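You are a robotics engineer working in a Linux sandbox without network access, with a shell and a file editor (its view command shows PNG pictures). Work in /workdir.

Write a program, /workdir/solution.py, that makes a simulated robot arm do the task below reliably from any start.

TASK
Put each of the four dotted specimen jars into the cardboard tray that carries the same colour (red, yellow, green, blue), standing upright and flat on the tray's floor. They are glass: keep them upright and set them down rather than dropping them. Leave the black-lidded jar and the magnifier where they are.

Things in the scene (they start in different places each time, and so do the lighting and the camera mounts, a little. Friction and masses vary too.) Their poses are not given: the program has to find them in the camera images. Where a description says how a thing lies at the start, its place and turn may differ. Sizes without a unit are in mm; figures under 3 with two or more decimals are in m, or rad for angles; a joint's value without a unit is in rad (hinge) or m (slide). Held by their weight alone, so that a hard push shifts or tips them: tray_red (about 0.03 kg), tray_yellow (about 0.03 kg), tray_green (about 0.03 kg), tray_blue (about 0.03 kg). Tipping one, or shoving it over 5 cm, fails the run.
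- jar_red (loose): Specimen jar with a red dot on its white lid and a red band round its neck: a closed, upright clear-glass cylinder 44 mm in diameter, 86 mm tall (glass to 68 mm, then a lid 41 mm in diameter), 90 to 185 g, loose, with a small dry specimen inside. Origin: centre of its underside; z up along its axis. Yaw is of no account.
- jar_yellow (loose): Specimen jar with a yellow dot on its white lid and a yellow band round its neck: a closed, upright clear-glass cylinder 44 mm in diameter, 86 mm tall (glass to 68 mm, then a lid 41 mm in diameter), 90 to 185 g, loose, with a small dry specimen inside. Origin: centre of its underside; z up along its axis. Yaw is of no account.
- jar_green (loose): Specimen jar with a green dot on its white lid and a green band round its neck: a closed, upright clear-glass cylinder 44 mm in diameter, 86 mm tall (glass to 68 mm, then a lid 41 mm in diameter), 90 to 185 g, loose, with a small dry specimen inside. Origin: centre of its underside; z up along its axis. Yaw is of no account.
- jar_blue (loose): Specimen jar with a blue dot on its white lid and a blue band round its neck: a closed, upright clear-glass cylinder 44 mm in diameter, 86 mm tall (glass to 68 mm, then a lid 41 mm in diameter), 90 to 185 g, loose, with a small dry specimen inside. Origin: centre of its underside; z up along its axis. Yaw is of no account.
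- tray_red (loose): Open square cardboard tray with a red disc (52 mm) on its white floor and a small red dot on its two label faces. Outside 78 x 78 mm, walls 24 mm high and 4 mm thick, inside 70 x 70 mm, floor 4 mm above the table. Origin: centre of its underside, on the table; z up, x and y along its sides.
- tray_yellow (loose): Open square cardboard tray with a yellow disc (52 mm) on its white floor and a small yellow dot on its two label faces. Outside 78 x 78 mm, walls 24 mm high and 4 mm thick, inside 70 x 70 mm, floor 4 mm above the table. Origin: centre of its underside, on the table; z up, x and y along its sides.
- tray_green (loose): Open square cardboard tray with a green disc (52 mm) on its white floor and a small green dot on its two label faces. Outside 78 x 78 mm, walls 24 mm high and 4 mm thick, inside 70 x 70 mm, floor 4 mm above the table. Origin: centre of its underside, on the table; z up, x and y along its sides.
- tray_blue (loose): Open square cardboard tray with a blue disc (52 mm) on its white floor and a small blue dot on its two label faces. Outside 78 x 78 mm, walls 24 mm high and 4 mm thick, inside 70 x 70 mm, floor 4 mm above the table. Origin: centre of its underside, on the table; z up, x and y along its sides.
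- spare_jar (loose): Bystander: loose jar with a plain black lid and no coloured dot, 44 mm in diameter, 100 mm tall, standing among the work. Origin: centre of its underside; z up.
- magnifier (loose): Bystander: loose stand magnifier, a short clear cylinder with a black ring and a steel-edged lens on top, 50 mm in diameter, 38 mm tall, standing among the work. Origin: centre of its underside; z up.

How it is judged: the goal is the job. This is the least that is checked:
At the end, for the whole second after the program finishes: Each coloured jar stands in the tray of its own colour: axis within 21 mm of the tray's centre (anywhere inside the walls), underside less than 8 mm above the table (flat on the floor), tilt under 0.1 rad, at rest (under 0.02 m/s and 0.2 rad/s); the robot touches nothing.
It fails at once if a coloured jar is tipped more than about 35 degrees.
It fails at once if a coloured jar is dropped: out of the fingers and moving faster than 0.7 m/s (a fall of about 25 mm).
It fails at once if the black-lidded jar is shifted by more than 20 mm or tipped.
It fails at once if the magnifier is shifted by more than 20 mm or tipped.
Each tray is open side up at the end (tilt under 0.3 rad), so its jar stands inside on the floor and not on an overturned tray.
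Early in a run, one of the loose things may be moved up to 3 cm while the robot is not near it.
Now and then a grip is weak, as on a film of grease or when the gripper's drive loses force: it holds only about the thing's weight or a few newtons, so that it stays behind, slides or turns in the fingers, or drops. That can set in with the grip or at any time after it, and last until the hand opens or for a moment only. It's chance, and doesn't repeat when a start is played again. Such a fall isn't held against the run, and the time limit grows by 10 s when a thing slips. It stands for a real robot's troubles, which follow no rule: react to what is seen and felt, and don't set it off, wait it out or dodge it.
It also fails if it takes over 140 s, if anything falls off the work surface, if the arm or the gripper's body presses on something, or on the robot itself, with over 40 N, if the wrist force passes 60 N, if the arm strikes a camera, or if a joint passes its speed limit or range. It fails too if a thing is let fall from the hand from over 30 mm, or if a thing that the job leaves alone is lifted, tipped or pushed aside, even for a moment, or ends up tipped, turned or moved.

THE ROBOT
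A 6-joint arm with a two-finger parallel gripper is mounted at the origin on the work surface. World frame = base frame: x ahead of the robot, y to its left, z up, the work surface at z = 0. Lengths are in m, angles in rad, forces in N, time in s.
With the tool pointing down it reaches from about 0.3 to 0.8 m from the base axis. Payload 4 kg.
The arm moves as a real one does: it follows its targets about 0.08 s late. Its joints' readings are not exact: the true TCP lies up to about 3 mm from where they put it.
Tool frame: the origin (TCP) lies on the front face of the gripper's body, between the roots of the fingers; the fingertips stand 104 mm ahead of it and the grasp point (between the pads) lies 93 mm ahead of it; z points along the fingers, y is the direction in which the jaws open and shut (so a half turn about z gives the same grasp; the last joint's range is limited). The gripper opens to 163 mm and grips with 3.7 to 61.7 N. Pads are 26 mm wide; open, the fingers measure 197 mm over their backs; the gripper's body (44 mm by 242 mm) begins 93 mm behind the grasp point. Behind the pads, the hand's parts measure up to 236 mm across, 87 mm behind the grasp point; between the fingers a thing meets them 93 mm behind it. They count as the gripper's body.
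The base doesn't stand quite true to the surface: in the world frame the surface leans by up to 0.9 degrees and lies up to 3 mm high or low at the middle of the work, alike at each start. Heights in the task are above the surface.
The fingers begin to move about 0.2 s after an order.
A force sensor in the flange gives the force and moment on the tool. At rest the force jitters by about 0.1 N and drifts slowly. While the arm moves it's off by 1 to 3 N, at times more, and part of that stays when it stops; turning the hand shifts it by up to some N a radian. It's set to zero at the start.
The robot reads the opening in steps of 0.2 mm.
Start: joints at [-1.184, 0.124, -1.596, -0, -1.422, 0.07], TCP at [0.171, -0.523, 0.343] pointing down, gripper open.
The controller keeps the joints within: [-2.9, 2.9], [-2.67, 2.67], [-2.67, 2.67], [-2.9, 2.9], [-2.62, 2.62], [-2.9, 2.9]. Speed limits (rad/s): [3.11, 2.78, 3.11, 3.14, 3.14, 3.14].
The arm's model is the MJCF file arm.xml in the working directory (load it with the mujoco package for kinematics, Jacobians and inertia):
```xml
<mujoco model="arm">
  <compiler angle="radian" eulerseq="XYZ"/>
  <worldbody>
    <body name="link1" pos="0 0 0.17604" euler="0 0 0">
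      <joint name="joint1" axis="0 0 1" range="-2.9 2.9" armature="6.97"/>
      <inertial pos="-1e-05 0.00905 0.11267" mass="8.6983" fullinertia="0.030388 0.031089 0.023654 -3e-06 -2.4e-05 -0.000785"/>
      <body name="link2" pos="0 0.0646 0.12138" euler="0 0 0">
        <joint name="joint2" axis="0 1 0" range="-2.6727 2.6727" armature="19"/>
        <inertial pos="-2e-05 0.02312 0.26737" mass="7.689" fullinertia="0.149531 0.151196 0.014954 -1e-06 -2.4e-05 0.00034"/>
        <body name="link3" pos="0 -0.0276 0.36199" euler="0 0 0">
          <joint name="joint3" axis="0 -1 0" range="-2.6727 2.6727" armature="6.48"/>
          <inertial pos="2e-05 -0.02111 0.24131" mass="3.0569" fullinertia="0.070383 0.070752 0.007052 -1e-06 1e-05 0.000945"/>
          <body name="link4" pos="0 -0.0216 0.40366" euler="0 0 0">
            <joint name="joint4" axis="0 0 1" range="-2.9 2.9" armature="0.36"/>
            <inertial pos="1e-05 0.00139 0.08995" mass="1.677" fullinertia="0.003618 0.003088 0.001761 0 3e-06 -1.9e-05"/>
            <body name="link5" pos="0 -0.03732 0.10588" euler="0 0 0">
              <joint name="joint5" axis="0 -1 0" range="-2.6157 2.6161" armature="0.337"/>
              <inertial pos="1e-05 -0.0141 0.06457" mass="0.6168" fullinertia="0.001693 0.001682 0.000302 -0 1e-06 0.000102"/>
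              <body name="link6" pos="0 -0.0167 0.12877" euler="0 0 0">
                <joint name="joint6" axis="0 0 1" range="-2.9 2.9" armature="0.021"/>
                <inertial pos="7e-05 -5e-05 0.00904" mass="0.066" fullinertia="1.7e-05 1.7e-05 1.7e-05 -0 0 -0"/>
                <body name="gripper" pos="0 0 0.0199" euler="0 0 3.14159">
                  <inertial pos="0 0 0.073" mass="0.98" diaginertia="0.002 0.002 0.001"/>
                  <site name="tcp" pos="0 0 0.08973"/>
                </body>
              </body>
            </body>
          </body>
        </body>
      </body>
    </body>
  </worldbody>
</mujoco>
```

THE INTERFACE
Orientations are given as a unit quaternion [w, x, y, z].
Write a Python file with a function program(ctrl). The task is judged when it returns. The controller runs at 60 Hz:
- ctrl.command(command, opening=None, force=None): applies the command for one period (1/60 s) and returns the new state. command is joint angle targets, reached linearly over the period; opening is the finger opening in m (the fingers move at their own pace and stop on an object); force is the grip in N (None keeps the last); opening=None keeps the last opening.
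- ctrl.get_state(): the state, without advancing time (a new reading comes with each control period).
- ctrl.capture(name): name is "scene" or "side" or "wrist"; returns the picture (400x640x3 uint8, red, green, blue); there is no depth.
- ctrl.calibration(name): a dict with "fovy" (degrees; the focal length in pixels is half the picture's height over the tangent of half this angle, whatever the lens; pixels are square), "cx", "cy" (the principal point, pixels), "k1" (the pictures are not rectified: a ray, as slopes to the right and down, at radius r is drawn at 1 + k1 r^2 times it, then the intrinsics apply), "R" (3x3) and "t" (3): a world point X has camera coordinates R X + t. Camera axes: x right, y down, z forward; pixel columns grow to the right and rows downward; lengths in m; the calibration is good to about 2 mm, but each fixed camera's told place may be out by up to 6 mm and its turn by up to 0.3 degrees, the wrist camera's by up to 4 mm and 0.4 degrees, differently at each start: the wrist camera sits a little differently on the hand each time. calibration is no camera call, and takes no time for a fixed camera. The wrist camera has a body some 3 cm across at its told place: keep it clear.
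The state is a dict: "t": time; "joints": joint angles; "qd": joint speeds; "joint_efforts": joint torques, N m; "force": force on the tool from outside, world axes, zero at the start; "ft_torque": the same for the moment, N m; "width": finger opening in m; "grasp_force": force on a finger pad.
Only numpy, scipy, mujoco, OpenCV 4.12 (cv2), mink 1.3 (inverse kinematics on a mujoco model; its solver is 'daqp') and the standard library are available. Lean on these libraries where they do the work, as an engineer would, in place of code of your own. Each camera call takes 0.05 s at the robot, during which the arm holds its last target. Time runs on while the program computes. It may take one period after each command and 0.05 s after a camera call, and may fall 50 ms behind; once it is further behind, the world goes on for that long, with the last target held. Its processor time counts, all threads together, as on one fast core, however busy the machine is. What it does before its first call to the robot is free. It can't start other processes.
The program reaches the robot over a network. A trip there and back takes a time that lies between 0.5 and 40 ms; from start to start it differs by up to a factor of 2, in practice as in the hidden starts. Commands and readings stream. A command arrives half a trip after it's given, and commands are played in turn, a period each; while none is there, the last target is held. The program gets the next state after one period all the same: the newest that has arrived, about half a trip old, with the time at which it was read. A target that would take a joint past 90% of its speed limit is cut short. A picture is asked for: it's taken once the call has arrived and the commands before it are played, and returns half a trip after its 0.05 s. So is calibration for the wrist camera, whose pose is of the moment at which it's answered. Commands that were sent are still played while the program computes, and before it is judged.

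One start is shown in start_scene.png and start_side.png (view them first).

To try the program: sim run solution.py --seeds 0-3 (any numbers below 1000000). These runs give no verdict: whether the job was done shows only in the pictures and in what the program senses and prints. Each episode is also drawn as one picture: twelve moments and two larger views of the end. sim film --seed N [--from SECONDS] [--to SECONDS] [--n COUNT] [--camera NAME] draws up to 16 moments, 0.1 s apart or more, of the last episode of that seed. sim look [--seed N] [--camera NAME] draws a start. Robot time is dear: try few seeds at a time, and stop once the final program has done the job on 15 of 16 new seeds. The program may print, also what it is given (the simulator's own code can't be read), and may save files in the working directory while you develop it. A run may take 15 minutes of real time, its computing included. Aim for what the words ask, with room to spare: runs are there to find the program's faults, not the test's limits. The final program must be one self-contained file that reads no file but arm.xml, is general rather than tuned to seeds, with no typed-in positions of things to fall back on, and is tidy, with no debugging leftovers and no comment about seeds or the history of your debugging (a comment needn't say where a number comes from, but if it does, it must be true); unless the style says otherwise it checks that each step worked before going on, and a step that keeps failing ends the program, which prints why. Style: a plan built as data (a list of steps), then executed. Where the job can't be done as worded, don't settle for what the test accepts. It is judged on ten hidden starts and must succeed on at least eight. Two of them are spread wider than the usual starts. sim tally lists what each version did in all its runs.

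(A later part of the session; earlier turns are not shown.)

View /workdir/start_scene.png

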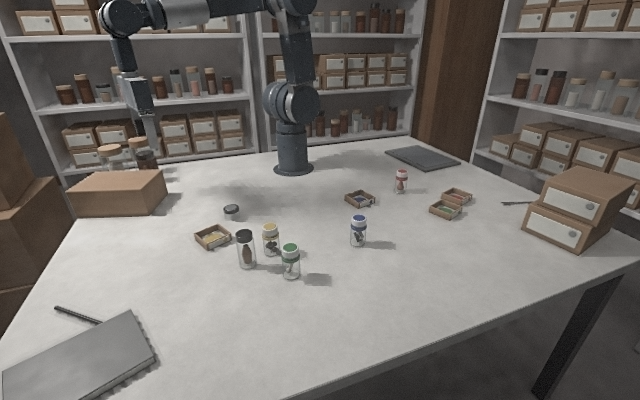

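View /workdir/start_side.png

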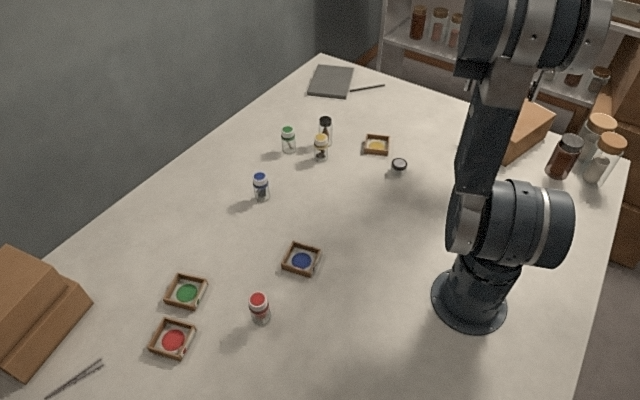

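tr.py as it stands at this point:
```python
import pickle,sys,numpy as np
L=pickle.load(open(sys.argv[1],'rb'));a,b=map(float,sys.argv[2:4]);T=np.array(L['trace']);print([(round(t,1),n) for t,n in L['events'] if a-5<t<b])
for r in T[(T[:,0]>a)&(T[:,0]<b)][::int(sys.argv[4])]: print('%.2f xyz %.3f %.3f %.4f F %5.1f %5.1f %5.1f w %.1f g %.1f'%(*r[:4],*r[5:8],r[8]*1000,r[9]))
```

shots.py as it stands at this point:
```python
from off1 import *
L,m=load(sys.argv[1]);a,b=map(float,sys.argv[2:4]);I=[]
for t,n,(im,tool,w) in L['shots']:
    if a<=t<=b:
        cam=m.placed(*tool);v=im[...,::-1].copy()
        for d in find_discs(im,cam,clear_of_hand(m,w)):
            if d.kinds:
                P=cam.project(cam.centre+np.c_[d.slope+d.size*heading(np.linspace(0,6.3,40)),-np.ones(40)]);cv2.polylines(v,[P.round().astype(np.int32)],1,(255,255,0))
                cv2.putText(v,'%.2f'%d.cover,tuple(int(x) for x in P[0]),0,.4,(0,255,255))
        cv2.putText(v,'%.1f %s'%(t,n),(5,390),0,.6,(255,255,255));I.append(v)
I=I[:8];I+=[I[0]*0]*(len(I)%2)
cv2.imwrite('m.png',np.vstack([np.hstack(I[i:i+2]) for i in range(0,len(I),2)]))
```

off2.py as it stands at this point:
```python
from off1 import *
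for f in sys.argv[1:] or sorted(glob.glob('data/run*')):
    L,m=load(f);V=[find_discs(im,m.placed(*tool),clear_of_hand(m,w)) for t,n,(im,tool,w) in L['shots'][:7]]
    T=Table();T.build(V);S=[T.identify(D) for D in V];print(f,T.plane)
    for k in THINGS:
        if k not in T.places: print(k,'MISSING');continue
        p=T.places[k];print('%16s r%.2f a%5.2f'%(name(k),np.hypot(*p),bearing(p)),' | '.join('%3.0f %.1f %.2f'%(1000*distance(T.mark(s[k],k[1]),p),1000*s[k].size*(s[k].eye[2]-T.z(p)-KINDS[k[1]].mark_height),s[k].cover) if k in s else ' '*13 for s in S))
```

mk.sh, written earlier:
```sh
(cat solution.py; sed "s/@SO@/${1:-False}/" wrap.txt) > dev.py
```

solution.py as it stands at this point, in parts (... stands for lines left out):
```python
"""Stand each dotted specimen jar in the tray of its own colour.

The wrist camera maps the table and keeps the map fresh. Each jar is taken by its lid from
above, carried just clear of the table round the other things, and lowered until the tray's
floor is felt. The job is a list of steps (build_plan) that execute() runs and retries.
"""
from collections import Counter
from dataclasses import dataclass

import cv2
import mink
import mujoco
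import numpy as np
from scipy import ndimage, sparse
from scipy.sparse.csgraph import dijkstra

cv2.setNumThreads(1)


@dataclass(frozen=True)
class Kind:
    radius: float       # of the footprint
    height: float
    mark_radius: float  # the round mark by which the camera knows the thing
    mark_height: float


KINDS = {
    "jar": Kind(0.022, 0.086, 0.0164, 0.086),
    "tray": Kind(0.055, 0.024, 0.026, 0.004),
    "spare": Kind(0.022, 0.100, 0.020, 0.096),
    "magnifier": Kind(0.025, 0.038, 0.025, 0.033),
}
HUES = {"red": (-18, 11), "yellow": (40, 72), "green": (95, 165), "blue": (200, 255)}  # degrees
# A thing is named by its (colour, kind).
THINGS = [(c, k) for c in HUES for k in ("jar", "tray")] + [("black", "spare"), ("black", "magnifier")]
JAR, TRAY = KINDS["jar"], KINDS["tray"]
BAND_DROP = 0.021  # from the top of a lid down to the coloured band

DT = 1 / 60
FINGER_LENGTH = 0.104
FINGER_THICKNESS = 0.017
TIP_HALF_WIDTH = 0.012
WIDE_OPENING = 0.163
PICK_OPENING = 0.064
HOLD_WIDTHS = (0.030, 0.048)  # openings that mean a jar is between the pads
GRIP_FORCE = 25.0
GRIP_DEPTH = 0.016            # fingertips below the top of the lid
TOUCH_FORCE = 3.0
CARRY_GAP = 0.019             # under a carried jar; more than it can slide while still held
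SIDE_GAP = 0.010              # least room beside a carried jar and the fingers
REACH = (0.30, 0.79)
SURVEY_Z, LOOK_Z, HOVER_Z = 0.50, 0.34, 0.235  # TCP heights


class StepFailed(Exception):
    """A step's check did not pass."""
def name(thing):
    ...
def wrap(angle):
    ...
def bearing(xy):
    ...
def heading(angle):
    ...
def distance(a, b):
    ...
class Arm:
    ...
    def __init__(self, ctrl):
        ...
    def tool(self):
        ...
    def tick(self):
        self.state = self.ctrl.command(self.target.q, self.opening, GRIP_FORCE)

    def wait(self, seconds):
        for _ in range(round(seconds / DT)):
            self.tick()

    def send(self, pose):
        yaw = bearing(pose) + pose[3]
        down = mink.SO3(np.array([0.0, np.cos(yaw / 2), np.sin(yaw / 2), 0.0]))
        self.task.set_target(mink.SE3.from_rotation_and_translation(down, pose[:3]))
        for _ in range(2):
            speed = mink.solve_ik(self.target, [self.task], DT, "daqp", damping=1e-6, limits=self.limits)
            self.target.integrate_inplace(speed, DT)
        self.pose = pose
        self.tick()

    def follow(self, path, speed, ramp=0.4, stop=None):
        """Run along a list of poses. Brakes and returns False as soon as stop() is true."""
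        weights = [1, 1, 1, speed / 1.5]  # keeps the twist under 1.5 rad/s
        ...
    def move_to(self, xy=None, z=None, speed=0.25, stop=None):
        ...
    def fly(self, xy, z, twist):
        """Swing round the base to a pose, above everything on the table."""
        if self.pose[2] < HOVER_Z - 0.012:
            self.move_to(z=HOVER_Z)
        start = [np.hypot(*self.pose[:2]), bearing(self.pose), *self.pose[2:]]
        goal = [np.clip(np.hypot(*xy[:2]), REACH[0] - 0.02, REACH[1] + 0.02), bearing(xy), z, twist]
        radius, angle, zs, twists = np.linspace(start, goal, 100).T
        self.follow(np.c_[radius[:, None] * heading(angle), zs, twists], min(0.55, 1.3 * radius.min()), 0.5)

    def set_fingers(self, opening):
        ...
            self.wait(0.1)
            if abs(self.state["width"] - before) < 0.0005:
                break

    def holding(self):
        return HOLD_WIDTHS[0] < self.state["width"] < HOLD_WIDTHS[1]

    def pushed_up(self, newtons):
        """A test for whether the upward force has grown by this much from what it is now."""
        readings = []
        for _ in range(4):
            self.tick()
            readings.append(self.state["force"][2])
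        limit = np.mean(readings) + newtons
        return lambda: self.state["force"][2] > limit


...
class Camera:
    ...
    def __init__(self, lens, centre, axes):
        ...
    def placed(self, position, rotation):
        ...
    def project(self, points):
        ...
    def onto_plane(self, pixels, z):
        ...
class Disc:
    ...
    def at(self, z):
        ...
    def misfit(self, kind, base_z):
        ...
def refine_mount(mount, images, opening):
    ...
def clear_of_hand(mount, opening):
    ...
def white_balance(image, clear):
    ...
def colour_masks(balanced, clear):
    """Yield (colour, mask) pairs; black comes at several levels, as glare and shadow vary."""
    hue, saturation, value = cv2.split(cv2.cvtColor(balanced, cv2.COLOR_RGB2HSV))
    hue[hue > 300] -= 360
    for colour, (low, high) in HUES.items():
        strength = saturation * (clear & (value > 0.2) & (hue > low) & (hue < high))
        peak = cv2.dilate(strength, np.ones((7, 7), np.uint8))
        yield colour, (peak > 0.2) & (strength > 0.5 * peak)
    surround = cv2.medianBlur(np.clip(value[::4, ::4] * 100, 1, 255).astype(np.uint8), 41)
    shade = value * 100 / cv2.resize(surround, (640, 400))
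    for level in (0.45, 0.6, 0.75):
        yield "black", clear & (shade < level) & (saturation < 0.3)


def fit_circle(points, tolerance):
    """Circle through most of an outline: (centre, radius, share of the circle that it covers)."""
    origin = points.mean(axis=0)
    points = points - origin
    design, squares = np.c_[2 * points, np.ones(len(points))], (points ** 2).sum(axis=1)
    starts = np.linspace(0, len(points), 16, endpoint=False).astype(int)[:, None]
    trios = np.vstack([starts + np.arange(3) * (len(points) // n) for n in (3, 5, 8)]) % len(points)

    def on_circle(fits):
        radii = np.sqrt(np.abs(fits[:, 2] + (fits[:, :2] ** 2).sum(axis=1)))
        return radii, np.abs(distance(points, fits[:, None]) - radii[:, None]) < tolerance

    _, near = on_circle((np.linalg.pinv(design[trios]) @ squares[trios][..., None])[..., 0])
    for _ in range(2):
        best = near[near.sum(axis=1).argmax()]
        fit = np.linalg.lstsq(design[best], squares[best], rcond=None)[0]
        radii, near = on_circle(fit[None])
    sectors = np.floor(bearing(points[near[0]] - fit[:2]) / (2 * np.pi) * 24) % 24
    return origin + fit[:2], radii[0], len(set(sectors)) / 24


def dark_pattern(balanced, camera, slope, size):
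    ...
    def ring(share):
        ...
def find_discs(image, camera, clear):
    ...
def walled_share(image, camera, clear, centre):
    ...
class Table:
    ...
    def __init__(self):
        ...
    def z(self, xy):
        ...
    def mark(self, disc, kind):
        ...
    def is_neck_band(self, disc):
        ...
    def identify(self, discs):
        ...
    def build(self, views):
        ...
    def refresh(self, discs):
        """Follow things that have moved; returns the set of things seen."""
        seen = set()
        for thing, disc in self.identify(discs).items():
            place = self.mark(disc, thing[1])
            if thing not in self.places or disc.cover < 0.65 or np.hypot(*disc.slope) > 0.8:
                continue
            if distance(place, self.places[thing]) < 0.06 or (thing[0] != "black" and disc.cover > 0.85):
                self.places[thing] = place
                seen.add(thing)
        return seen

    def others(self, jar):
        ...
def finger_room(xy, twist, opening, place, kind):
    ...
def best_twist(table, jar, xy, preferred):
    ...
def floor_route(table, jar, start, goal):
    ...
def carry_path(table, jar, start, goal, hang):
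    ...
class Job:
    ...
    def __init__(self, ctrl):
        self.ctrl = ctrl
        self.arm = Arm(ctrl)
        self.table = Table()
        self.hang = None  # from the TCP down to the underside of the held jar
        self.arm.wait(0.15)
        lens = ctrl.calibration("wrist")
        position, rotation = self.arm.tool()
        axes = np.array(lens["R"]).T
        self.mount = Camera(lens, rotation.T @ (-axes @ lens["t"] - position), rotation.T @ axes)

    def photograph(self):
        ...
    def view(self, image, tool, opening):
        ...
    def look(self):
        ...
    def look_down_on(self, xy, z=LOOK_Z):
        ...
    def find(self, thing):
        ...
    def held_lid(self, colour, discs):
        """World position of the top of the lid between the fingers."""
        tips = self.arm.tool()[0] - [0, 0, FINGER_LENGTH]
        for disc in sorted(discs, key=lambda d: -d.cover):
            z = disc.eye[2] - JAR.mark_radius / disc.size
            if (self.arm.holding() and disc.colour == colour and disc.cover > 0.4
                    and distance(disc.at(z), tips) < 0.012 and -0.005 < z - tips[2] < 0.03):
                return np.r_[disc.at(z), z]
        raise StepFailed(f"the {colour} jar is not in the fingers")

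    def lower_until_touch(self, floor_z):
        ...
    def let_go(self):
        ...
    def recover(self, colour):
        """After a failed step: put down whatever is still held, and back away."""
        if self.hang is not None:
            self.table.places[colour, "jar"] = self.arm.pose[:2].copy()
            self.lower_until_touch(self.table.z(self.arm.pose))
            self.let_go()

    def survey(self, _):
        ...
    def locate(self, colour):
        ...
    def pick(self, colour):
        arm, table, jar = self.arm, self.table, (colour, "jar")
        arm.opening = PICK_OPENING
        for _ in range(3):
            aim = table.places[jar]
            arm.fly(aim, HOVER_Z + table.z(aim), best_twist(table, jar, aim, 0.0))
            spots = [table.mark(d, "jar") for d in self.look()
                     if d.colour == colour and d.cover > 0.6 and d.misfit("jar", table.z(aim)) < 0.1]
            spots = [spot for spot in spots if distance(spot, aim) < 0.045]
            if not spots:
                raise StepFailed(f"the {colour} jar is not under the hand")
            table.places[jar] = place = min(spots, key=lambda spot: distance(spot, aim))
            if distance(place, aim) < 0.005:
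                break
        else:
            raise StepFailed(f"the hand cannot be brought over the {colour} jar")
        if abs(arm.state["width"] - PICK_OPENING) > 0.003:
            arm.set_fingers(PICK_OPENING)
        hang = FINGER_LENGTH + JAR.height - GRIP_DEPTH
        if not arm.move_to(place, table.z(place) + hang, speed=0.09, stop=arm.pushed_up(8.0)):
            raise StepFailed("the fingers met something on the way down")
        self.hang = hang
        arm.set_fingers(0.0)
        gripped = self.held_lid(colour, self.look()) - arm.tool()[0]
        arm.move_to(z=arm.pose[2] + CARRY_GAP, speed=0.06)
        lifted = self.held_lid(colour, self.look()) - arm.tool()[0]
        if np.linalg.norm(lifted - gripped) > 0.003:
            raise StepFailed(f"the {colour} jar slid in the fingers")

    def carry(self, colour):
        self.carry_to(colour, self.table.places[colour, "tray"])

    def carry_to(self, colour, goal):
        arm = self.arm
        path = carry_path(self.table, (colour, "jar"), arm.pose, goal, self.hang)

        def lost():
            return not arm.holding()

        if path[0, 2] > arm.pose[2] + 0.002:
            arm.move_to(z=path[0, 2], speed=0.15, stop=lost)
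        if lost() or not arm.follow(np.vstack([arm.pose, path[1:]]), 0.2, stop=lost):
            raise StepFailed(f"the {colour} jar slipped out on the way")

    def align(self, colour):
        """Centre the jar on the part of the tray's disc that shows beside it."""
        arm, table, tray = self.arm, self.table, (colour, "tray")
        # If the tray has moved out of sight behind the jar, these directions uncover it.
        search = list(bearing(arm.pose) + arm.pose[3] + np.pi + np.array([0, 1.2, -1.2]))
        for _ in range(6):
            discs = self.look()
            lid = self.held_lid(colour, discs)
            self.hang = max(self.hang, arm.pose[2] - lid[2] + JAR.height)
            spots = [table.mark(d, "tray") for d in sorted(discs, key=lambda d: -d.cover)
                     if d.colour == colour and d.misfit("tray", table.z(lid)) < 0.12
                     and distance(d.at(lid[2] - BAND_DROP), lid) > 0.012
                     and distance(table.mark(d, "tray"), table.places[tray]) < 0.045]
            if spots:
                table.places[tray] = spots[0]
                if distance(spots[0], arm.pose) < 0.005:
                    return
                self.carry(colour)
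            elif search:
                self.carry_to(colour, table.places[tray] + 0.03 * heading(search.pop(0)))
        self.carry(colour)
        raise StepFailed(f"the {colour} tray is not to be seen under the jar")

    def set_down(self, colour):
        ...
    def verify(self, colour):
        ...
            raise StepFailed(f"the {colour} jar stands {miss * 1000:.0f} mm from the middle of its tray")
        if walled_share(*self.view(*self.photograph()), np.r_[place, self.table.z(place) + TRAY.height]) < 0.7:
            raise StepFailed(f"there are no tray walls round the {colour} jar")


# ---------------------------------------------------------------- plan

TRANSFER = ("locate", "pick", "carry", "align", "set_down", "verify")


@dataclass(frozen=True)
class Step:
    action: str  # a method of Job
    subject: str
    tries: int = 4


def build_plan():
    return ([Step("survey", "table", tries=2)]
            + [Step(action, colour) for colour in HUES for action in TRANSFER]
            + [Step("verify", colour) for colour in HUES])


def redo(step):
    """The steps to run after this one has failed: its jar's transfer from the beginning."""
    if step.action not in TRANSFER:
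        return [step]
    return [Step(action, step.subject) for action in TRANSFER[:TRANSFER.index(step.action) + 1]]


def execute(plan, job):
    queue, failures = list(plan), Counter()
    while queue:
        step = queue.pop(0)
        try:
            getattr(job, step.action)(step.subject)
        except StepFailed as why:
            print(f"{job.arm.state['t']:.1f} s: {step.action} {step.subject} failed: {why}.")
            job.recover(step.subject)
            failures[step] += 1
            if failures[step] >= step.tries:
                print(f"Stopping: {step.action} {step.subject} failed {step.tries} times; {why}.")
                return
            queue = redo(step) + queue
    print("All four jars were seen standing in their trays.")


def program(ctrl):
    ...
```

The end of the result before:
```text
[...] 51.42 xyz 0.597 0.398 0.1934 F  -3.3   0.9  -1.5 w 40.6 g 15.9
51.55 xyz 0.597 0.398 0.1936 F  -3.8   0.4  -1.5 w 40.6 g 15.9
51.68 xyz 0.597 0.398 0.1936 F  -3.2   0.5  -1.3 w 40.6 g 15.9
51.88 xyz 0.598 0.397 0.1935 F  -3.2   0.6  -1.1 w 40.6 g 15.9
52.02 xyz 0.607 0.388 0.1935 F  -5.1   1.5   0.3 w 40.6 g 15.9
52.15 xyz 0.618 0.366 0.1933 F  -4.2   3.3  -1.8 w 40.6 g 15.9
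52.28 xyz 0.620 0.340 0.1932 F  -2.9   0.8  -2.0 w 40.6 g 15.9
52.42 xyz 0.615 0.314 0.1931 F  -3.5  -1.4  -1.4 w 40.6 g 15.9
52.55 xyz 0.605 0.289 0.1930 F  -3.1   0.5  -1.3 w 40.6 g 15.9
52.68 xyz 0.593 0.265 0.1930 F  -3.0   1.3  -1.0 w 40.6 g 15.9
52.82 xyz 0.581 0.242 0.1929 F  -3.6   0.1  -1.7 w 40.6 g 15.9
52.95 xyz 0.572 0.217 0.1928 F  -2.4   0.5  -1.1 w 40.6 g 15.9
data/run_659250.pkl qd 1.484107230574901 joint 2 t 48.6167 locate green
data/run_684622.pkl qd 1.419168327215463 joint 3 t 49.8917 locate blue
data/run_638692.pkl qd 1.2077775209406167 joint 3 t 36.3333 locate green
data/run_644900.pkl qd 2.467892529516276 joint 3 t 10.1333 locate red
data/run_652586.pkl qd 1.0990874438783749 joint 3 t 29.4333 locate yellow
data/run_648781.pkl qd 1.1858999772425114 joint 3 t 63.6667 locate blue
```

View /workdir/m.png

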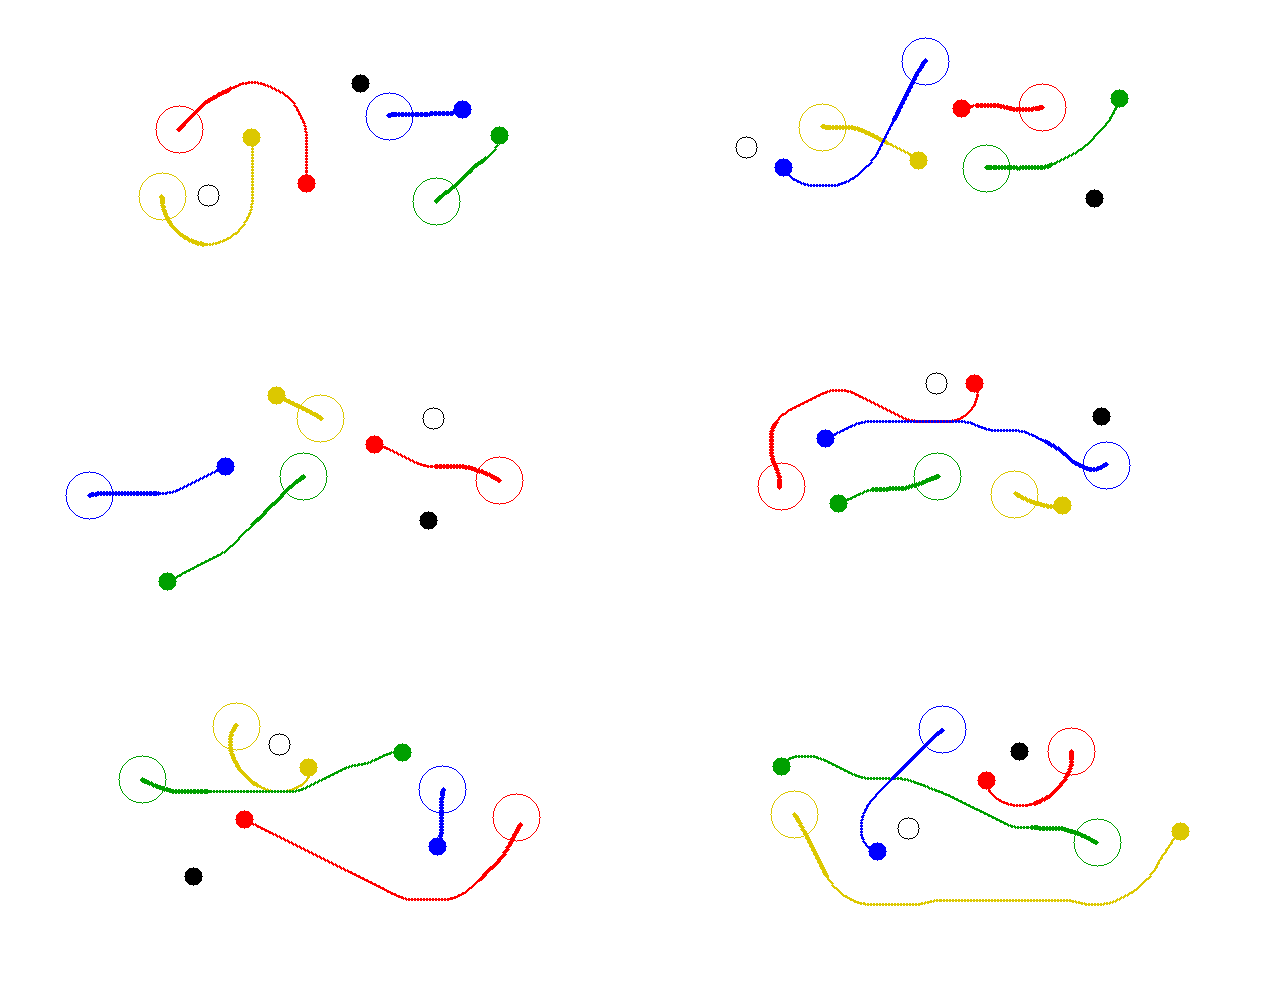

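```bash
cd /workdir; python - <<'E'
s=open('solution.py').read()
def rep(a,b):
    global s
    assert a in s,a
    s=s.replace(a,b)
rep('''        for _ in range(2):
            speed = mink''','''        before = self.target.q
        for _ in range(2):
            speed = mink''')
rep('''        self.pose = pose
        self.tick()
''','''        self.pose = pose
        periods = int(np.abs(self.target.q - before).max() / (JOINT_SPEED * DT)) + 1
        for joints in np.linspace(before, self.target.q, periods + 1)[1:]:
            self.target.update(joints)
            self.tick()
''')
rep('''    def send(self, pose):
''','''    def send(self, pose):
        """Command a nearby pose, in one period unless that would be too fast for a joint."""
''')
rep('''        goal = [np.clip(np.hypot(*xy[:2]), REACH[0] - 0.02, REACH[1] + 0.02), bearing''','''        farthest = np.interp(z, [HOVER_Z, LOOK_Z, SURVEY_Z], [0.81, 0.77, 0.68])  # keeps the elbow bent
        goal = [np.clip(np.hypot(*xy[:2]), REACH[0] - 0.03, farthest), bearing''')
rep("DT = 1 / 60\n","DT = 1 / 60\nJOINT_SPEED = 2.0\n")
rep("    mark_radius: float  # the round mark by which the camera knows the thing","    mark_radius: float  # the round mark by which the camera knows the thing, as it appears")
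open('solution.py','w').write(s)
E
sh mk.sh; cp dev.py inj.py; cat >> inj.py <<'E'

_carry=Job.carry; _n=Counter()
def carry(self,c):
    _n[c]+=1; arm=self.arm
    if _n[c]==1 and c=='red':
        tk=arm.tick; t0=arm.state['t']
        def tick():
            t=arm.state['t']-t0
            if .35<t<.5: arm.opening=.047
            elif .5<=t<.6: arm.opening=0.
            tk()
        arm.tick=tick
    if _n[c]==1 and c in('yellow','green'):
        p=self.table.places[c,'tray']; self.table.places[c,'tray']=p+.03*heading(bearing(p)+(0 if c=='yellow' else 1.3))
    return _carry(self,c)
Job.carry=carry
E
sim run inj.py --seeds 10-12 | sed 's/(forces smoothed.*limit)//'
```

```text
seed 10: ran (92.38 s, 0.18 s of it while the program computed)
  peaks : {'wrist_N': 8.03, 'joint_speed': 0.42}
  printed:
    mount [ 0.0011  0.0025 -0.0006] plane [-0.0045  0.0086 -0.0001]
    16.1 s: carry red failed: the red jar slipped out on the way.
    17.4 red lid -0,0,-16.1; lid 0,0,-16.1; touch False dz42.4; MOVED red jar 133 in recover
    30.1 red MOVED red jar 62 in locate; lid 0,0,-16.6; lid 0,0,-16.5; lid 0,0,-16.7; touch True dz-1.8; wall 1.00; miss 1.5
    47.6 yellow lid 1,0,-17.8; lid 1,0,-17.7; MOVED yellow tray 30 in carry; lid 1,0,-17.6; lid 1,0,-17.7; MOVED yellow tray 30 in align; touch True dz-1.2; wall 1.00; miss 2.4
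    63.5 green lid 0,0,-16.6; lid 0,0,-16.7; MOVED green tray 30 in carry; lid 0,0,-16.5; lid -0,0,-16.2; MOVED green tray 31 in align; touch True dz-3.0; wall 1.00; miss 0.6
    82.6 blue lid -0,0,-15.5; lid -0,0,-15.2; lid -0,0,-12.4; touch True dz-1.4; wall 1.00; miss 1.9
    91.1 blue wall 1.00; miss 1.0; wall 1.00; miss 2.6; wall 1.00; miss 0.6; wall 1.00; miss 1.1
    All four jars were seen standing in their trays.
    weak at [15.9583 16.575 ] data/run_641271.pkl
seed 11: ran (101.52 s, 0.23 s of it while the program computed)
  peaks : {'wrist_N': 17.03, 'joint_speed': 0.53}
  printed:
    mount [ 0.0026 -0.0019 -0.0002] plane [-0.0045  0.0045  0.0003]
    16.2 s: pick red failed: the red jar slid in the fingers.
    18.9 red lid 0,-0,-15.7; lid -0,-0,-11.5; touch True dz1.6
    28.3 s: carry red failed: the red jar slipped out on the way.
    29.6 red lid 0,-0,-15.6; lid -0,-0,-15.4; touch False dz19.0; MOVED red jar 137 in recover
    46.3 red MOVED red jar 57 in locate; lid -0,-0,-15.7; lid -0,-0,-15.6; lid 0,-0,-16.1; touch True dz-1.7; wall 1.00; miss 3.5
    59.7 yellow lid 1,-0,-17.4; lid 1,-0,-17.2; MOVED yellow tray 30 in carry; lid 1,-0,-17.8; lid 1,-0,-18.0; MOVED yellow tray 29 in align; touch True dz-1.9; wall 1.00; miss 1.6
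    78.5 green lid 0,-0,-16.7; lid 0,-0,-16.5; MOVED green tray 30 in carry; lid 0,-0,-16.4; lid 0,-0,-16.4; MOVED green tray 29 in align; touch True dz-1.3; wall 1.00; miss 1.3
    93.3 blue lid 1,-0,-17.8; lid 1,-0,-17.5; lid 1,-0,-17.7; touch True dz-2.0; wall 1.00; miss 1.4
    100.2 blue wall 1.00; miss 4.3; wall 1.00; miss 0.7; wall 1.00; miss 1.7; wall 1.00; miss 1.3
    All four jars were seen standing in their trays.
    weak at [15.95   26.2167 28.1167] data/run_641822.pkl
seed 12: ran (47.67 s, 0.22 s of it while the program computed)
  peaks : {'wrist_N': 2.34, 'joint_speed': 0.43}
  printed:
    mount [-0.0017  0.0002  0.0038] plane [-0.0035  0.0052 -0.0006]
    18.0 s: carry red failed: the red jar slipped out on the way.
    19.4 red lid 0,0,-16.9; lid 0,0,-16.8; touch False dz19.0; MOVED red jar 135 in recover
    26.2 s: locate red failed: the red jar is not to be seen standing upright.
    26.2 red 
    32.9 s: locate red failed: the red jar is not to be seen standing upright.
    32.9 red 
    39.6 s: locate red failed: the red jar is not to be seen standing upright.
    39.6 red 
    46.3 s: locate red failed: the red jar is not to be seen standing upright.
    46.3 red 
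    Stopping: locate red failed 4 times; the red jar is not to be seen standing upright.
    weak at [17.875] data/run_650661.pkl
seed 10 drawn, picture: /workdir/pics/film_22_10.png
seed 11 drawn, picture: /workdir/pics/film_22_11.png
seed 12 drawn, picture: /workdir/pics/film_22_12.png
3 run
```

```bash
cd /workdir; python tr.py data/run_650661.pkl 17.2 18.5 2; python shots.py data/run_650661.pkl 16 27; sim film --seed 12 --from 17.4 --to 18.9 --n 12 --camera wrist
```

View /workdir/m.png

```text
[(13.3, 'pick red'), (17.1, 'carry red'), (18.0, 'recover red')]
17.21 xyz 0.456 0.263 0.1922 F   1.1  -0.9  -1.4 w 40.5 g 25.0
17.24 xyz 0.456 0.262 0.1922 F   0.9  -0.7  -1.5 w 40.5 g 25.0
17.27 xyz 0.455 0.260 0.1922 F   1.0  -0.9  -1.5 w 40.5 g 25.0
17.31 xyz 0.454 0.257 0.1921 F   1.4   0.1  -1.5 w 40.5 g 25.0
17.34 xyz 0.453 0.253 0.1921 F   1.5   1.3  -1.1 w 40.5 g 25.0
17.38 xyz 0.451 0.248 0.1921 F   1.7   1.4  -0.7 w 40.5 g 25.0
17.41 xyz 0.448 0.243 0.1921 F   0.4   1.1  -0.5 w 40.5 g 25.0
17.44 xyz 0.445 0.238 0.1921 F   0.7   0.5  -0.8 w 40.5 g 25.0
17.48 xyz 0.441 0.232 0.1921 F   1.2  -0.0  -1.1 w 40.5 g 25.0
17.51 xyz 0.437 0.227 0.1920 F   0.9  -0.5  -1.5 w 40.5 g 25.0
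17.54 xyz 0.433 0.222 0.1920 F   1.9  -0.7  -1.4 w 40.5 g 25.0
17.57 xyz 0.429 0.216 0.1920 F   1.5  -0.3  -1.6 w 40.5 g 25.0
17.61 xyz 0.426 0.210 0.1920 F   1.1  -0.2  -2.6 w 40.5 g 25.0
17.64 xyz 0.423 0.205 0.1920 F   0.1  -1.2  -1.5 w 40.5 g 25.0
17.68 xyz 0.420 0.199 0.1920 F  -0.4  -1.1  -1.3 w 40.8 g 7.8
17.71 xyz 0.417 0.193 0.1919 F   0.8  -1.5   0.9 w 43.5 g 0.0
17.74 xyz 0.415 0.186 0.1919 F  -0.1  -1.7  -0.6 w 45.1 g 0.0
17.77 xyz 0.413 0.180 0.1919 F  -1.6  -1.2  -0.1 w 46.1 g 0.0
17.81 xyz 0.411 0.174 0.1919 F  -0.5  -1.2   0.3 w 46.5 g 0.2
17.84 xyz 0.411 0.167 0.1918 F  -1.3  -0.7  -0.5 w 45.3 g 0.2
17.88 xyz 0.410 0.160 0.1918 F  -0.6  -0.7  -0.6 w 41.5 g 0.2
17.91 xyz 0.410 0.154 0.1918 F   0.3  -0.3   1.1 w 36.2 g 0.1
17.94 xyz 0.410 0.147 0.1917 F   0.7  -0.9   1.8 w 30.4 g 0.0
17.98 xyz 0.410 0.141 0.1917 F   1.3  -1.7   1.9 w 24.0 g 0.0
18.01 xyz 0.410 0.138 0.1917 F   1.0  -1.4   1.6 w 17.7 g 0.0
18.04 xyz 0.410 0.137 0.1917 F   0.5  -1.7   0.7 w 11.2 g 0.0
18.07 xyz 0.410 0.137 0.1917 F   0.3  -2.5   0.5 w 5.6 g 0.0
18.11 xyz 0.410 0.137 0.1917 F   0.5  -3.4  -0.0 w 2.7 g 0.0
18.14 xyz 0.410 0.137 0.1917 F   1.1  -2.2  -0.1 w 1.4 g 0.0
18.18 xyz 0.410 0.137 0.1917 F   1.1  -0.5   0.1 w 0.8 g 0.0
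18.21 xyz 0.410 0.137 0.1917 F   0.6  -0.4   0.3 w 0.5 g 0.0
18.24 xyz 0.410 0.137 0.1917 F   0.9  -0.2  -0.1 w 0.5 g 0.0
18.27 xyz 0.410 0.137 0.1917 F   1.1  -0.2   0.0 w 0.5 g 0.0
18.31 xyz 0.410 0.137 0.1917 F   0.9  -0.1   0.2 w 0.8 g 0.0
18.34 xyz 0.410 0.137 0.1917 F   0.9  -0.4   0.2 w 3.6 g 0.0
18.38 xyz 0.410 0.137 0.1917 F   1.0  -0.7   0.2 w 8.5 g 0.0
18.41 xyz 0.410 0.137 0.1917 F   1.4  -0.7   0.6 w 14.0 g 0.0
18.44 xyz 0.410 0.137 0.1917 F   1.0  -0.8   0.6 w 20.2 g 0.0
18.48 xyz 0.410 0.137 0.1917 F   0.9  -0.6   0.5 w 26.6 g 0.0
picture: /workdir/pics/part_0_12.png
```

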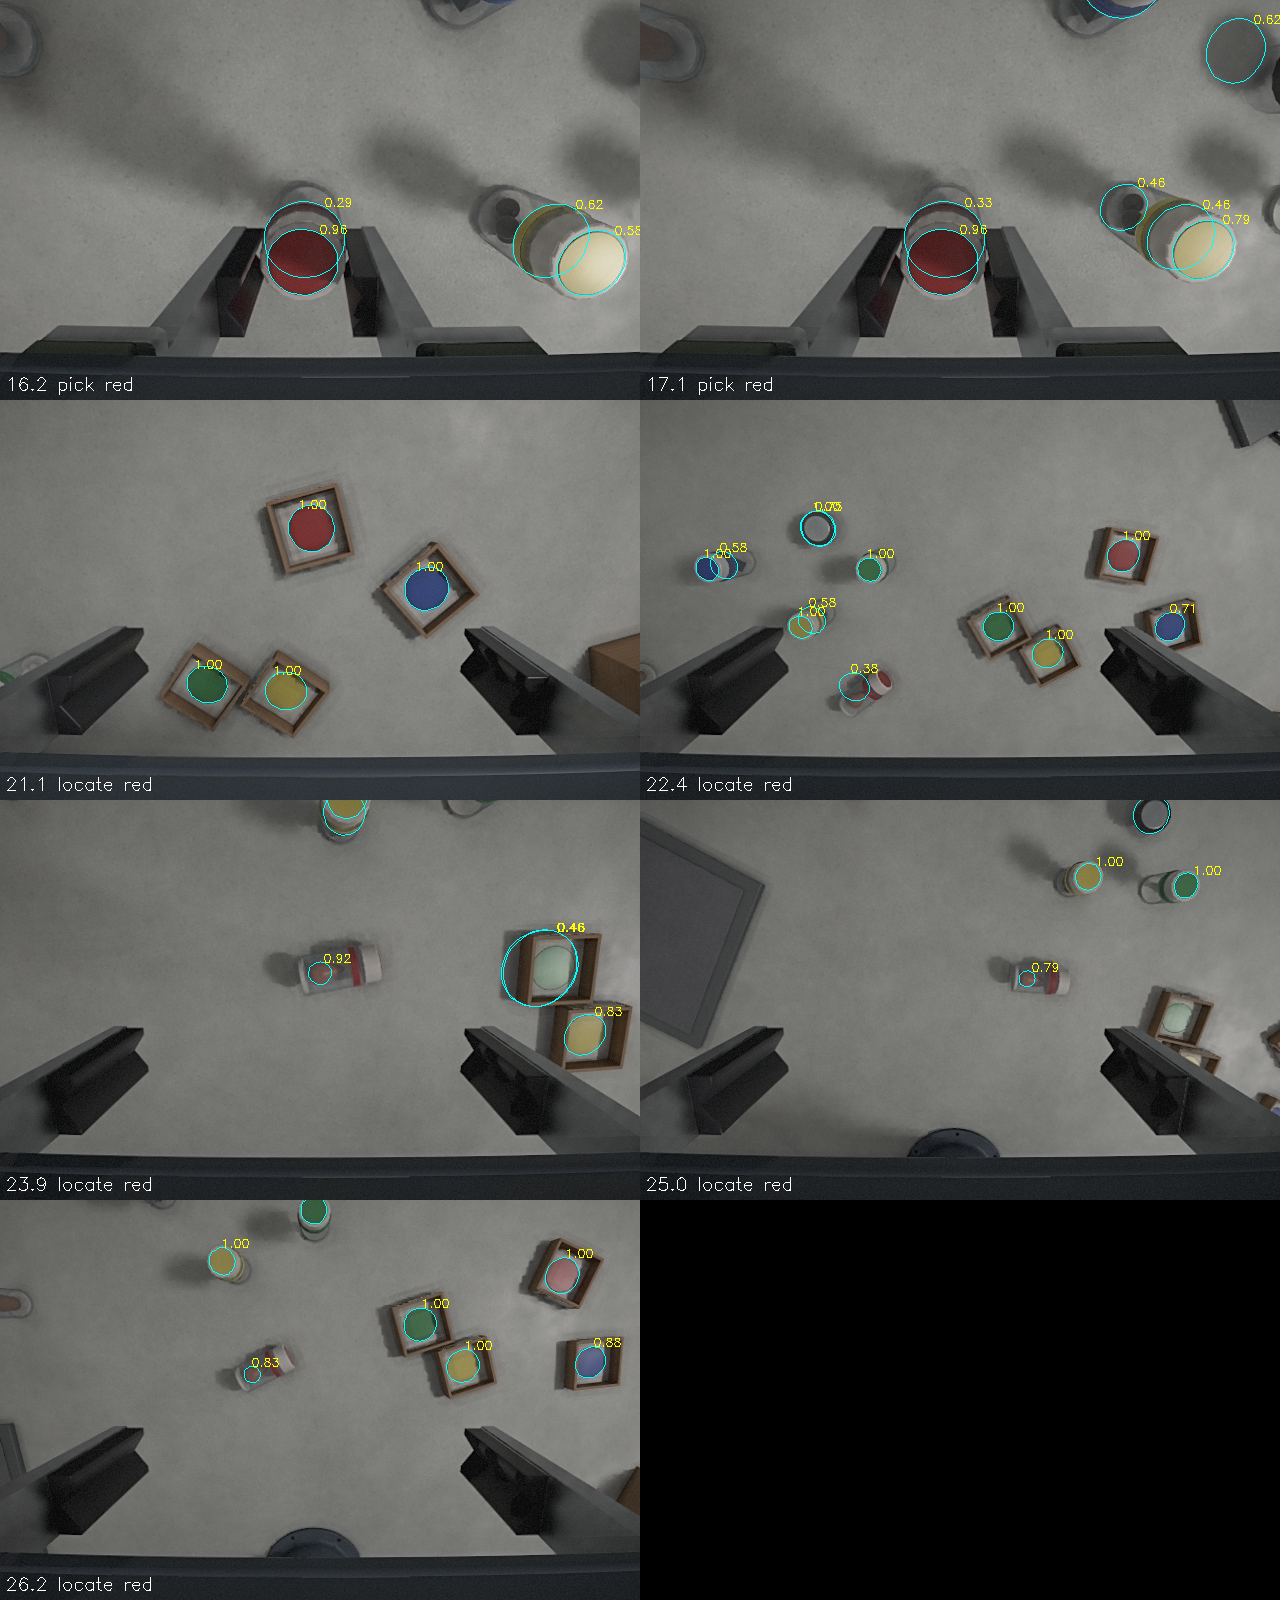

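```bash
cd /workdir; python - <<'E'
s=open('solution.py').read()
def rep(a,b):
    global s
    assert a in s,a
    s=s.replace(a,b)
def between(a,b,new):
    global s
    i=s.index(a); j=s.index(b,i)
    s=s[:i]+new+s[j:]
rep("GRIP_DEPTH = 0.016 ","GRIP_DEPTH = 0.015 ")
between("CARRY_GAP =","SIDE_GAP =","CARRY_SPEED = 0.14            # slow enough that a jar which slips out can land on its base\nCARRY_GAP = 0.022             # under a carried jar; more than it can slide while still held\n")
rep("(peak > 0.2)","(peak > 0.11)")
rep("self.places[thing]) < 0.06 or","self.places[thing]) < 0.045 or")
between("    def carry_to","    def align",'''    def carry_to(self, colour, goal):
        """Follow a planned path; whenever the grip sags, brake and see whether the jar has slid."""
        arm, table = self.arm, self.table
        for _ in range(8):
            path = carry_path(table, (colour, "jar"), arm.pose, goal, self.hang)
            sagging = arm.grip_sags()
            high_enough = path[0, 2] < arm.pose[2] + 0.002 or arm.move_to(z=path[0, 2], speed=0.1, stop=sagging)
            if high_enough and arm.follow(np.vstack([arm.pose, path[1:]]), CARRY_SPEED, stop=sagging):
                return
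            hang = self.hang
            self.held_lid(colour, self.look())
            over_bare_table = arm.pose[2] - hang - table.z(arm.pose) < CARRY_GAP + TRAY.height / 2
            if self.hang - hang > SLIDE_LIMIT and over_bare_table:
                break
        raise StepFailed(f"the {colour} jar is slipping")

''')
rep('''    def pushed_up''','''    def grip_sags(self):
        """A test for whether the jar is gone or the pads' force has fallen well below what it is now."""
        limit = 0.75 * self.state["grasp_force"] - 0.3
        return lambda: self.state["grasp_force"] < limit or not self.holding()

    def pushed_up''')
rep("TOUCH_FORCE =","SLIDE_LIMIT = 0.003           # a jar that slides further is put down and taken again\nTOUCH_FORCE =")
rep("gripped) > 0.003","gripped) > SLIDE_LIMIT")
rep('''"""World position of the top of the lid between the fingers."""''','''"""World position of the top of the lid between the fingers; notes if the jar hangs lower."""''')
rep('''                return np.r_[disc.at(z), z]
''','''                self.hang = max(self.hang, self.arm.pose[2] - z + JAR.height)
                return np.r_[disc.at(z), z]
''')
rep("            self.hang = max(self.hang, arm.pose[2] - lid[2] + JAR.height)\n","")
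rep('''            self.lower_until_touch(self.table.z(self.arm.pose))
''','''            over_tray = distance(self.arm.pose, self.table.places[colour, "tray"]) < TRAY.radius
            self.lower_until_touch(self.table.z(self.arm.pose) + over_tray * TRAY.mark_height)
''')
rep('''        arm.opening = PICK_OPENING
        for''','''        arm.opening = PICK_OPENING
        preferred = next(self.pick_twists[colour])
        for''')
rep("best_twist(table, jar, aim, 0.0)","best_twist(table, jar, aim, preferred)")
rep('''        self.arm.wait(0.15)
        lens''','''        self.pick_twists = {colour: cycle((0.0, 0.8, -0.8)) for colour in HUES}  # a new view for each try
        self.arm.wait(0.15)
        lens''')
rep("from dataclasses import dataclass\n","from dataclasses import dataclass\nfrom itertools import cycle\n")
between("TRANSFER = (","def execute",'''TRANSFER = ("locate", "pick", "carry", "align", "set_down", "verify")
# What takes the place of the rest of a transfer when one of its steps fails. A jar left
# over its tray may already stand in it, so that is checked first.
REDO = {"survey": ("survey",), "locate": TRANSFER, "pick": TRANSFER, "carry": TRANSFER,
        "align": ("verify",), "set_down": ("verify",), "verify": TRANSFER}
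TRIES = 4


@dataclass(frozen=True)
class Step:
    action: str  # a method of Job
    subject: str


def build_plan():
    return ([Step("survey", "table")]
            + [Step(action, colour) for colour in HUES for action in TRANSFER]
            + [Step("verify", colour) for colour in HUES])


''')
rep("failures[step] >= step.tries","failures[step] >= TRIES"); rep("{step.tries}","{TRIES}")
rep('''            queue = redo(step) + queue
''','''            while queue and queue[0].subject == step.subject:
                queue.pop(0)
            queue = [Step(action, step.subject) for action in REDO[step.action]] + queue
''')
open('solution.py','w').write(s)
E
python off2.py | awk '/data/{print} /MISSING/{print} /black/{print}' | cut -c1-150
sed -n '/^_carry=/,$p' inj.py > injtail.txt; sh mk.sh; cat dev.py injtail.txt > inj.py; sim run inj.py --seeds 12-14 | sed 's/(forces smoothed.*limit)//'
```

```text
data/run_638692.pkl [-0.0062  0.0073  0.0016]
     black spare r0.48 a-0.53   1 19.2 0.83 |   0 18.9 1.00 |   0 20.0 0.75 |               |               |               |              
 black magnifier r0.68 a-0.38   1 26.7 0.96 |   0 25.3 1.00 |   0 24.6 1.00 |   0 24.1 1.00 |   1 25.5 0.75 |               |              
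data/run_639983.pkl [-0.0052  0.0059  0.001 ]
     black spare r0.69 a-0.39   1 20.0 0.71 |   1 20.3 0.96 |   1 19.6 1.00 |   0 20.0 0.79 |   2 19.6 0.67 |               |              
 black magnifier r0.66 a 0.70               |               |               |   3 24.9 0.71 |   1 24.4 0.83 |   1 25.1 1.00 |   0 24.9 1.00
data/run_641271.pkl [-0.0045  0.0086 -0.0001]
     black spare r0.50 a-0.27               |   0 20.3 0.75 |   1 19.2 1.00 |   0 19.8 0.96 |               |               |              
 black magnifier r0.52 a-0.60               |               |   0 25.6 1.00 |               |               |               |              
data/run_641822.pkl [-0.0045  0.0045  0.0003]
     black spare r0.64 a 0.49               |               |   1 19.7 0.67 |   0 20.1 0.75 |   0 19.4 1.00 |   0 19.9 1.00 |              
 black magnifier r0.66 a-0.10   1 25.7 0.71 |   2 25.9 1.00 |   0 25.3 1.00 |   1 25.0 1.00 |   0 24.9 1.00 |   4 24.2 0.75 |              
data/run_644900.pkl [-0.0061  0.0064  0.0003]
     black spare r0.71 a-0.46   3 20.1 0.71 |   2 20.3 1.00 |   1 20.2 1.00 |   0 19.6 0.79 |               |               |              
 black magnifier r0.72 a 0.07               |   7 24.1 0.71 |   5 24.8 0.92 |   3 24.5 1.00 |   3 24.6 1.00 |   0 26.3 0.79 |   7 24.5 0.62
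data/run_648781.pkl [-0.0055  0.0047  0.0019]
     black spare r0.64 a-0.21   2 19.8 0.71 |   2 19.9 0.75 |   2 20.1 0.96 |   2 20.4 1.00 |   0 19.3 0.75 |  11 22.4 0.67 |              
 black magnifier r0.47 a 0.24               |               |               |   1 24.2 1.00 |   1 24.3 1.00 |   0 24.8 1.00 |              
data/run_650661.pkl [-0.0035  0.0052 -0.0006]
     black spare r0.67 a 0.81               |               |               |               |   3 19.7 0.79 |   2 19.4 1.00 |   0 20.1 1.00
 black magnifier r0.67 a 0.16               |   6 25.5 0.75 |   4 25.4 0.92 |   3 25.3 1.00 |   1 24.2 1.00 |   0 24.9 0.79 |   2 25.0 0.71
data/run_651085.pkl [-0.0095  0.0089  0.0027]
     black spare r0.47 a 0.56               |               |               | 186 19.5 0.58 |   1 19.7 0.71 |   1 19.5 1.00 |   0 19.4 0.88
 black magnifier r0.69 a 0.48               |               |   1 27.9 0.67 |   3 25.7 0.79 |   3 24.3 1.00 |   2 24.2 1.00 |   0 24.9 1.00
data/run_652586.pkl [-0.0067  0.0063  0.0016]
     black spare r0.45 a 0.67               |               | 383 18.6 0.62 |               |   2 19.7 0.71 |   2 20.6 0.83 |   0 19.8 0.75
 black magnifier r0.65 a 0.14               |   5 23.9 0.83 |   1 25.0 1.00 |   1 25.0 1.00 |   1 25.0 1.00 |   0 24.7 0.88 |   2 25.1 0.75
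data/run_659250.pkl [-0.0032  0.0049 -0.0007]
     black spare r0.66 a-0.14               |   3 19.9 0.71 |   2 19.7 1.00 |   1 20.3 1.00 |   0 19.9 0.83 |   2 19.8 0.67 |              
 black magnifier r0.47 a 0.56               |               |               |               |   2 25.0 1.00 |   1 24.7 1.00 |   0 25.1 1.00
data/run_684622.pkl [-0.0036  0.0076 -0.0007]
     black spare r0.49 a-0.65   2 19.6 0.83 |   2 20.4 0.92 |   0 19.3 0.92 |               |               |               |              
 black magnifier r0.69 a 0.75               |               |               |   6 24.4 0.71 |   3 24.7 0.79 |   1 24.3 0.96 |   0 24.3 1.00
seed 12: ran (98.16 s, 0.19 s of it while the program computed)
  peaks : {'wrist_N': 13.2, 'joint_speed': 0.53}
  printed:
    mount [-0.0017  0.0002  0.0038] plane [-0.0035  0.0052 -0.0006]
    18.1 s: carry red failed: the red jar is not in the fingers.
    19.5 red lid 0,0,-15.7; lid 0,0,-15.6; touch False dz22.0; MOVED red jar 59 in recover
    39.2 red MOVED red jar 8 in locate; lid 0,0,-16.4; lid 0,0,-16.3; lid 0,0,-15.9; touch True dz-3.0; wall 1.00; miss 0.8
    56.0 yellow lid 1,0,-18.2; lid 1,0,-17.8; MOVED yellow tray 30 in carry; lid 1,0,-17.9; lid 1,0,-18.0; MOVED yellow tray 30 in align; touch True dz-1.9; wall 1.00; miss 1.3
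    70.4 green lid 0,0,-15.6; lid 0,0,-15.6; MOVED green tray 30 in carry; lid 0,0,-15.9; lid 0,0,-15.8; MOVED green tray 30 in align; touch True dz-1.8; wall 1.00; miss 1.5
    91.3 blue lid -0,0,-14.7; lid -0,0,-14.4; lid -0,0,-14.9; touch True dz-3.1; wall 1.00; miss 1.0
    96.8 blue wall 1.00; miss 3.1; wall 1.00; miss 0.6; wall 1.00; miss 1.1; wall 1.00; miss 0.7
    All four jars were seen standing in their trays.
    weak at [17.9583] data/run_650661.pkl
seed 13: ran (37.91 s, 0.19 s of it while the program computed)
  peaks : {'wrist_N': 2.37, 'joint_speed': 0.32}
  printed:
    mount [-0.0008 -0.0027  0.0029] plane [ 0.0027  0.0059 -0.005 ]
    15.4 s: carry red failed: the red jar is not in the fingers.
    16.8 red lid 1,-0,-17.5; lid 1,-0,-17.2; touch False dz22.0; MOVED red jar 57 in recover
    21.6 s: locate red failed: the red jar is not to be seen standing upright.
    21.6 red 
    26.6 s: locate red failed: the red jar is not to be seen standing upright.
    26.6 red MOVED black spare 9 in locate
    31.5 s: locate red failed: the red jar is not to be seen standing upright.
    31.5 red 
    36.5 s: locate red failed: the red jar is not to be seen standing upright.
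    36.5 red 
    Stopping: locate red failed 4 times; the red jar is not to be seen standing upright.
    weak at [15.2583] data/run_630592.pkl
seed 14: ran (86.99 s, 0.18 s of it while the program computed)
  peaks : {'wrist_N': 8.05, 'joint_speed': 0.54}
  printed:
    mount [ 0.001  -0.0011  0.0021] plane [-0.0028  0.008  -0.0018]
    16.5 s: carry red failed: the red jar is not in the fingers.
    17.9 red lid 1,0,-17.0; lid 1,0,-16.9; touch False dz22.0; MOVED red jar 59 in recover
    33.1 red MOVED red jar 10 in locate; lid 1,0,-17.0; lid 1,0,-16.7; lid 1,0,-16.8; touch True dz-1.9; wall 1.00; miss 0.8
    48.9 yellow lid 1,0,-18.3; lid 1,0,-18.4; MOVED yellow tray 30 in carry; lid 1,0,-18.0; lid 1,0,-18.2; MOVED yellow tray 30 in align; touch True dz-0.9; wall 1.00; miss 2.0
    65.1 green lid 2,0,-19.2; lid 1,0,-18.8; MOVED green tray 30 in carry; lid 2,0,-19.4; lid 2,0,-19.4; MOVED green tray 30 in align; touch True dz-3.3; wall 1.00; MOVED red jar 6 in verify; miss 1.1
    78.9 blue lid 0,0,-15.7; lid 0,0,-15.5; lid 0,0,-15.4; touch True dz-2.8; wall 1.00; miss 2.0
    85.7 blue wall 1.00; miss 1.9; wall 1.00; miss 2.2; wall 1.00; miss 0.5; wall 1.00; miss 2.3
    All four jars were seen standing in their trays.
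    weak at [16.375] data/run_624910.pkl
seed 12 drawn, picture: /workdir/pics/film_25_12.png
seed 13 drawn, picture: /workdir/pics/film_25_13.png
seed 14 drawn, picture: /workdir/pics/film_25_14.png
3 run
```

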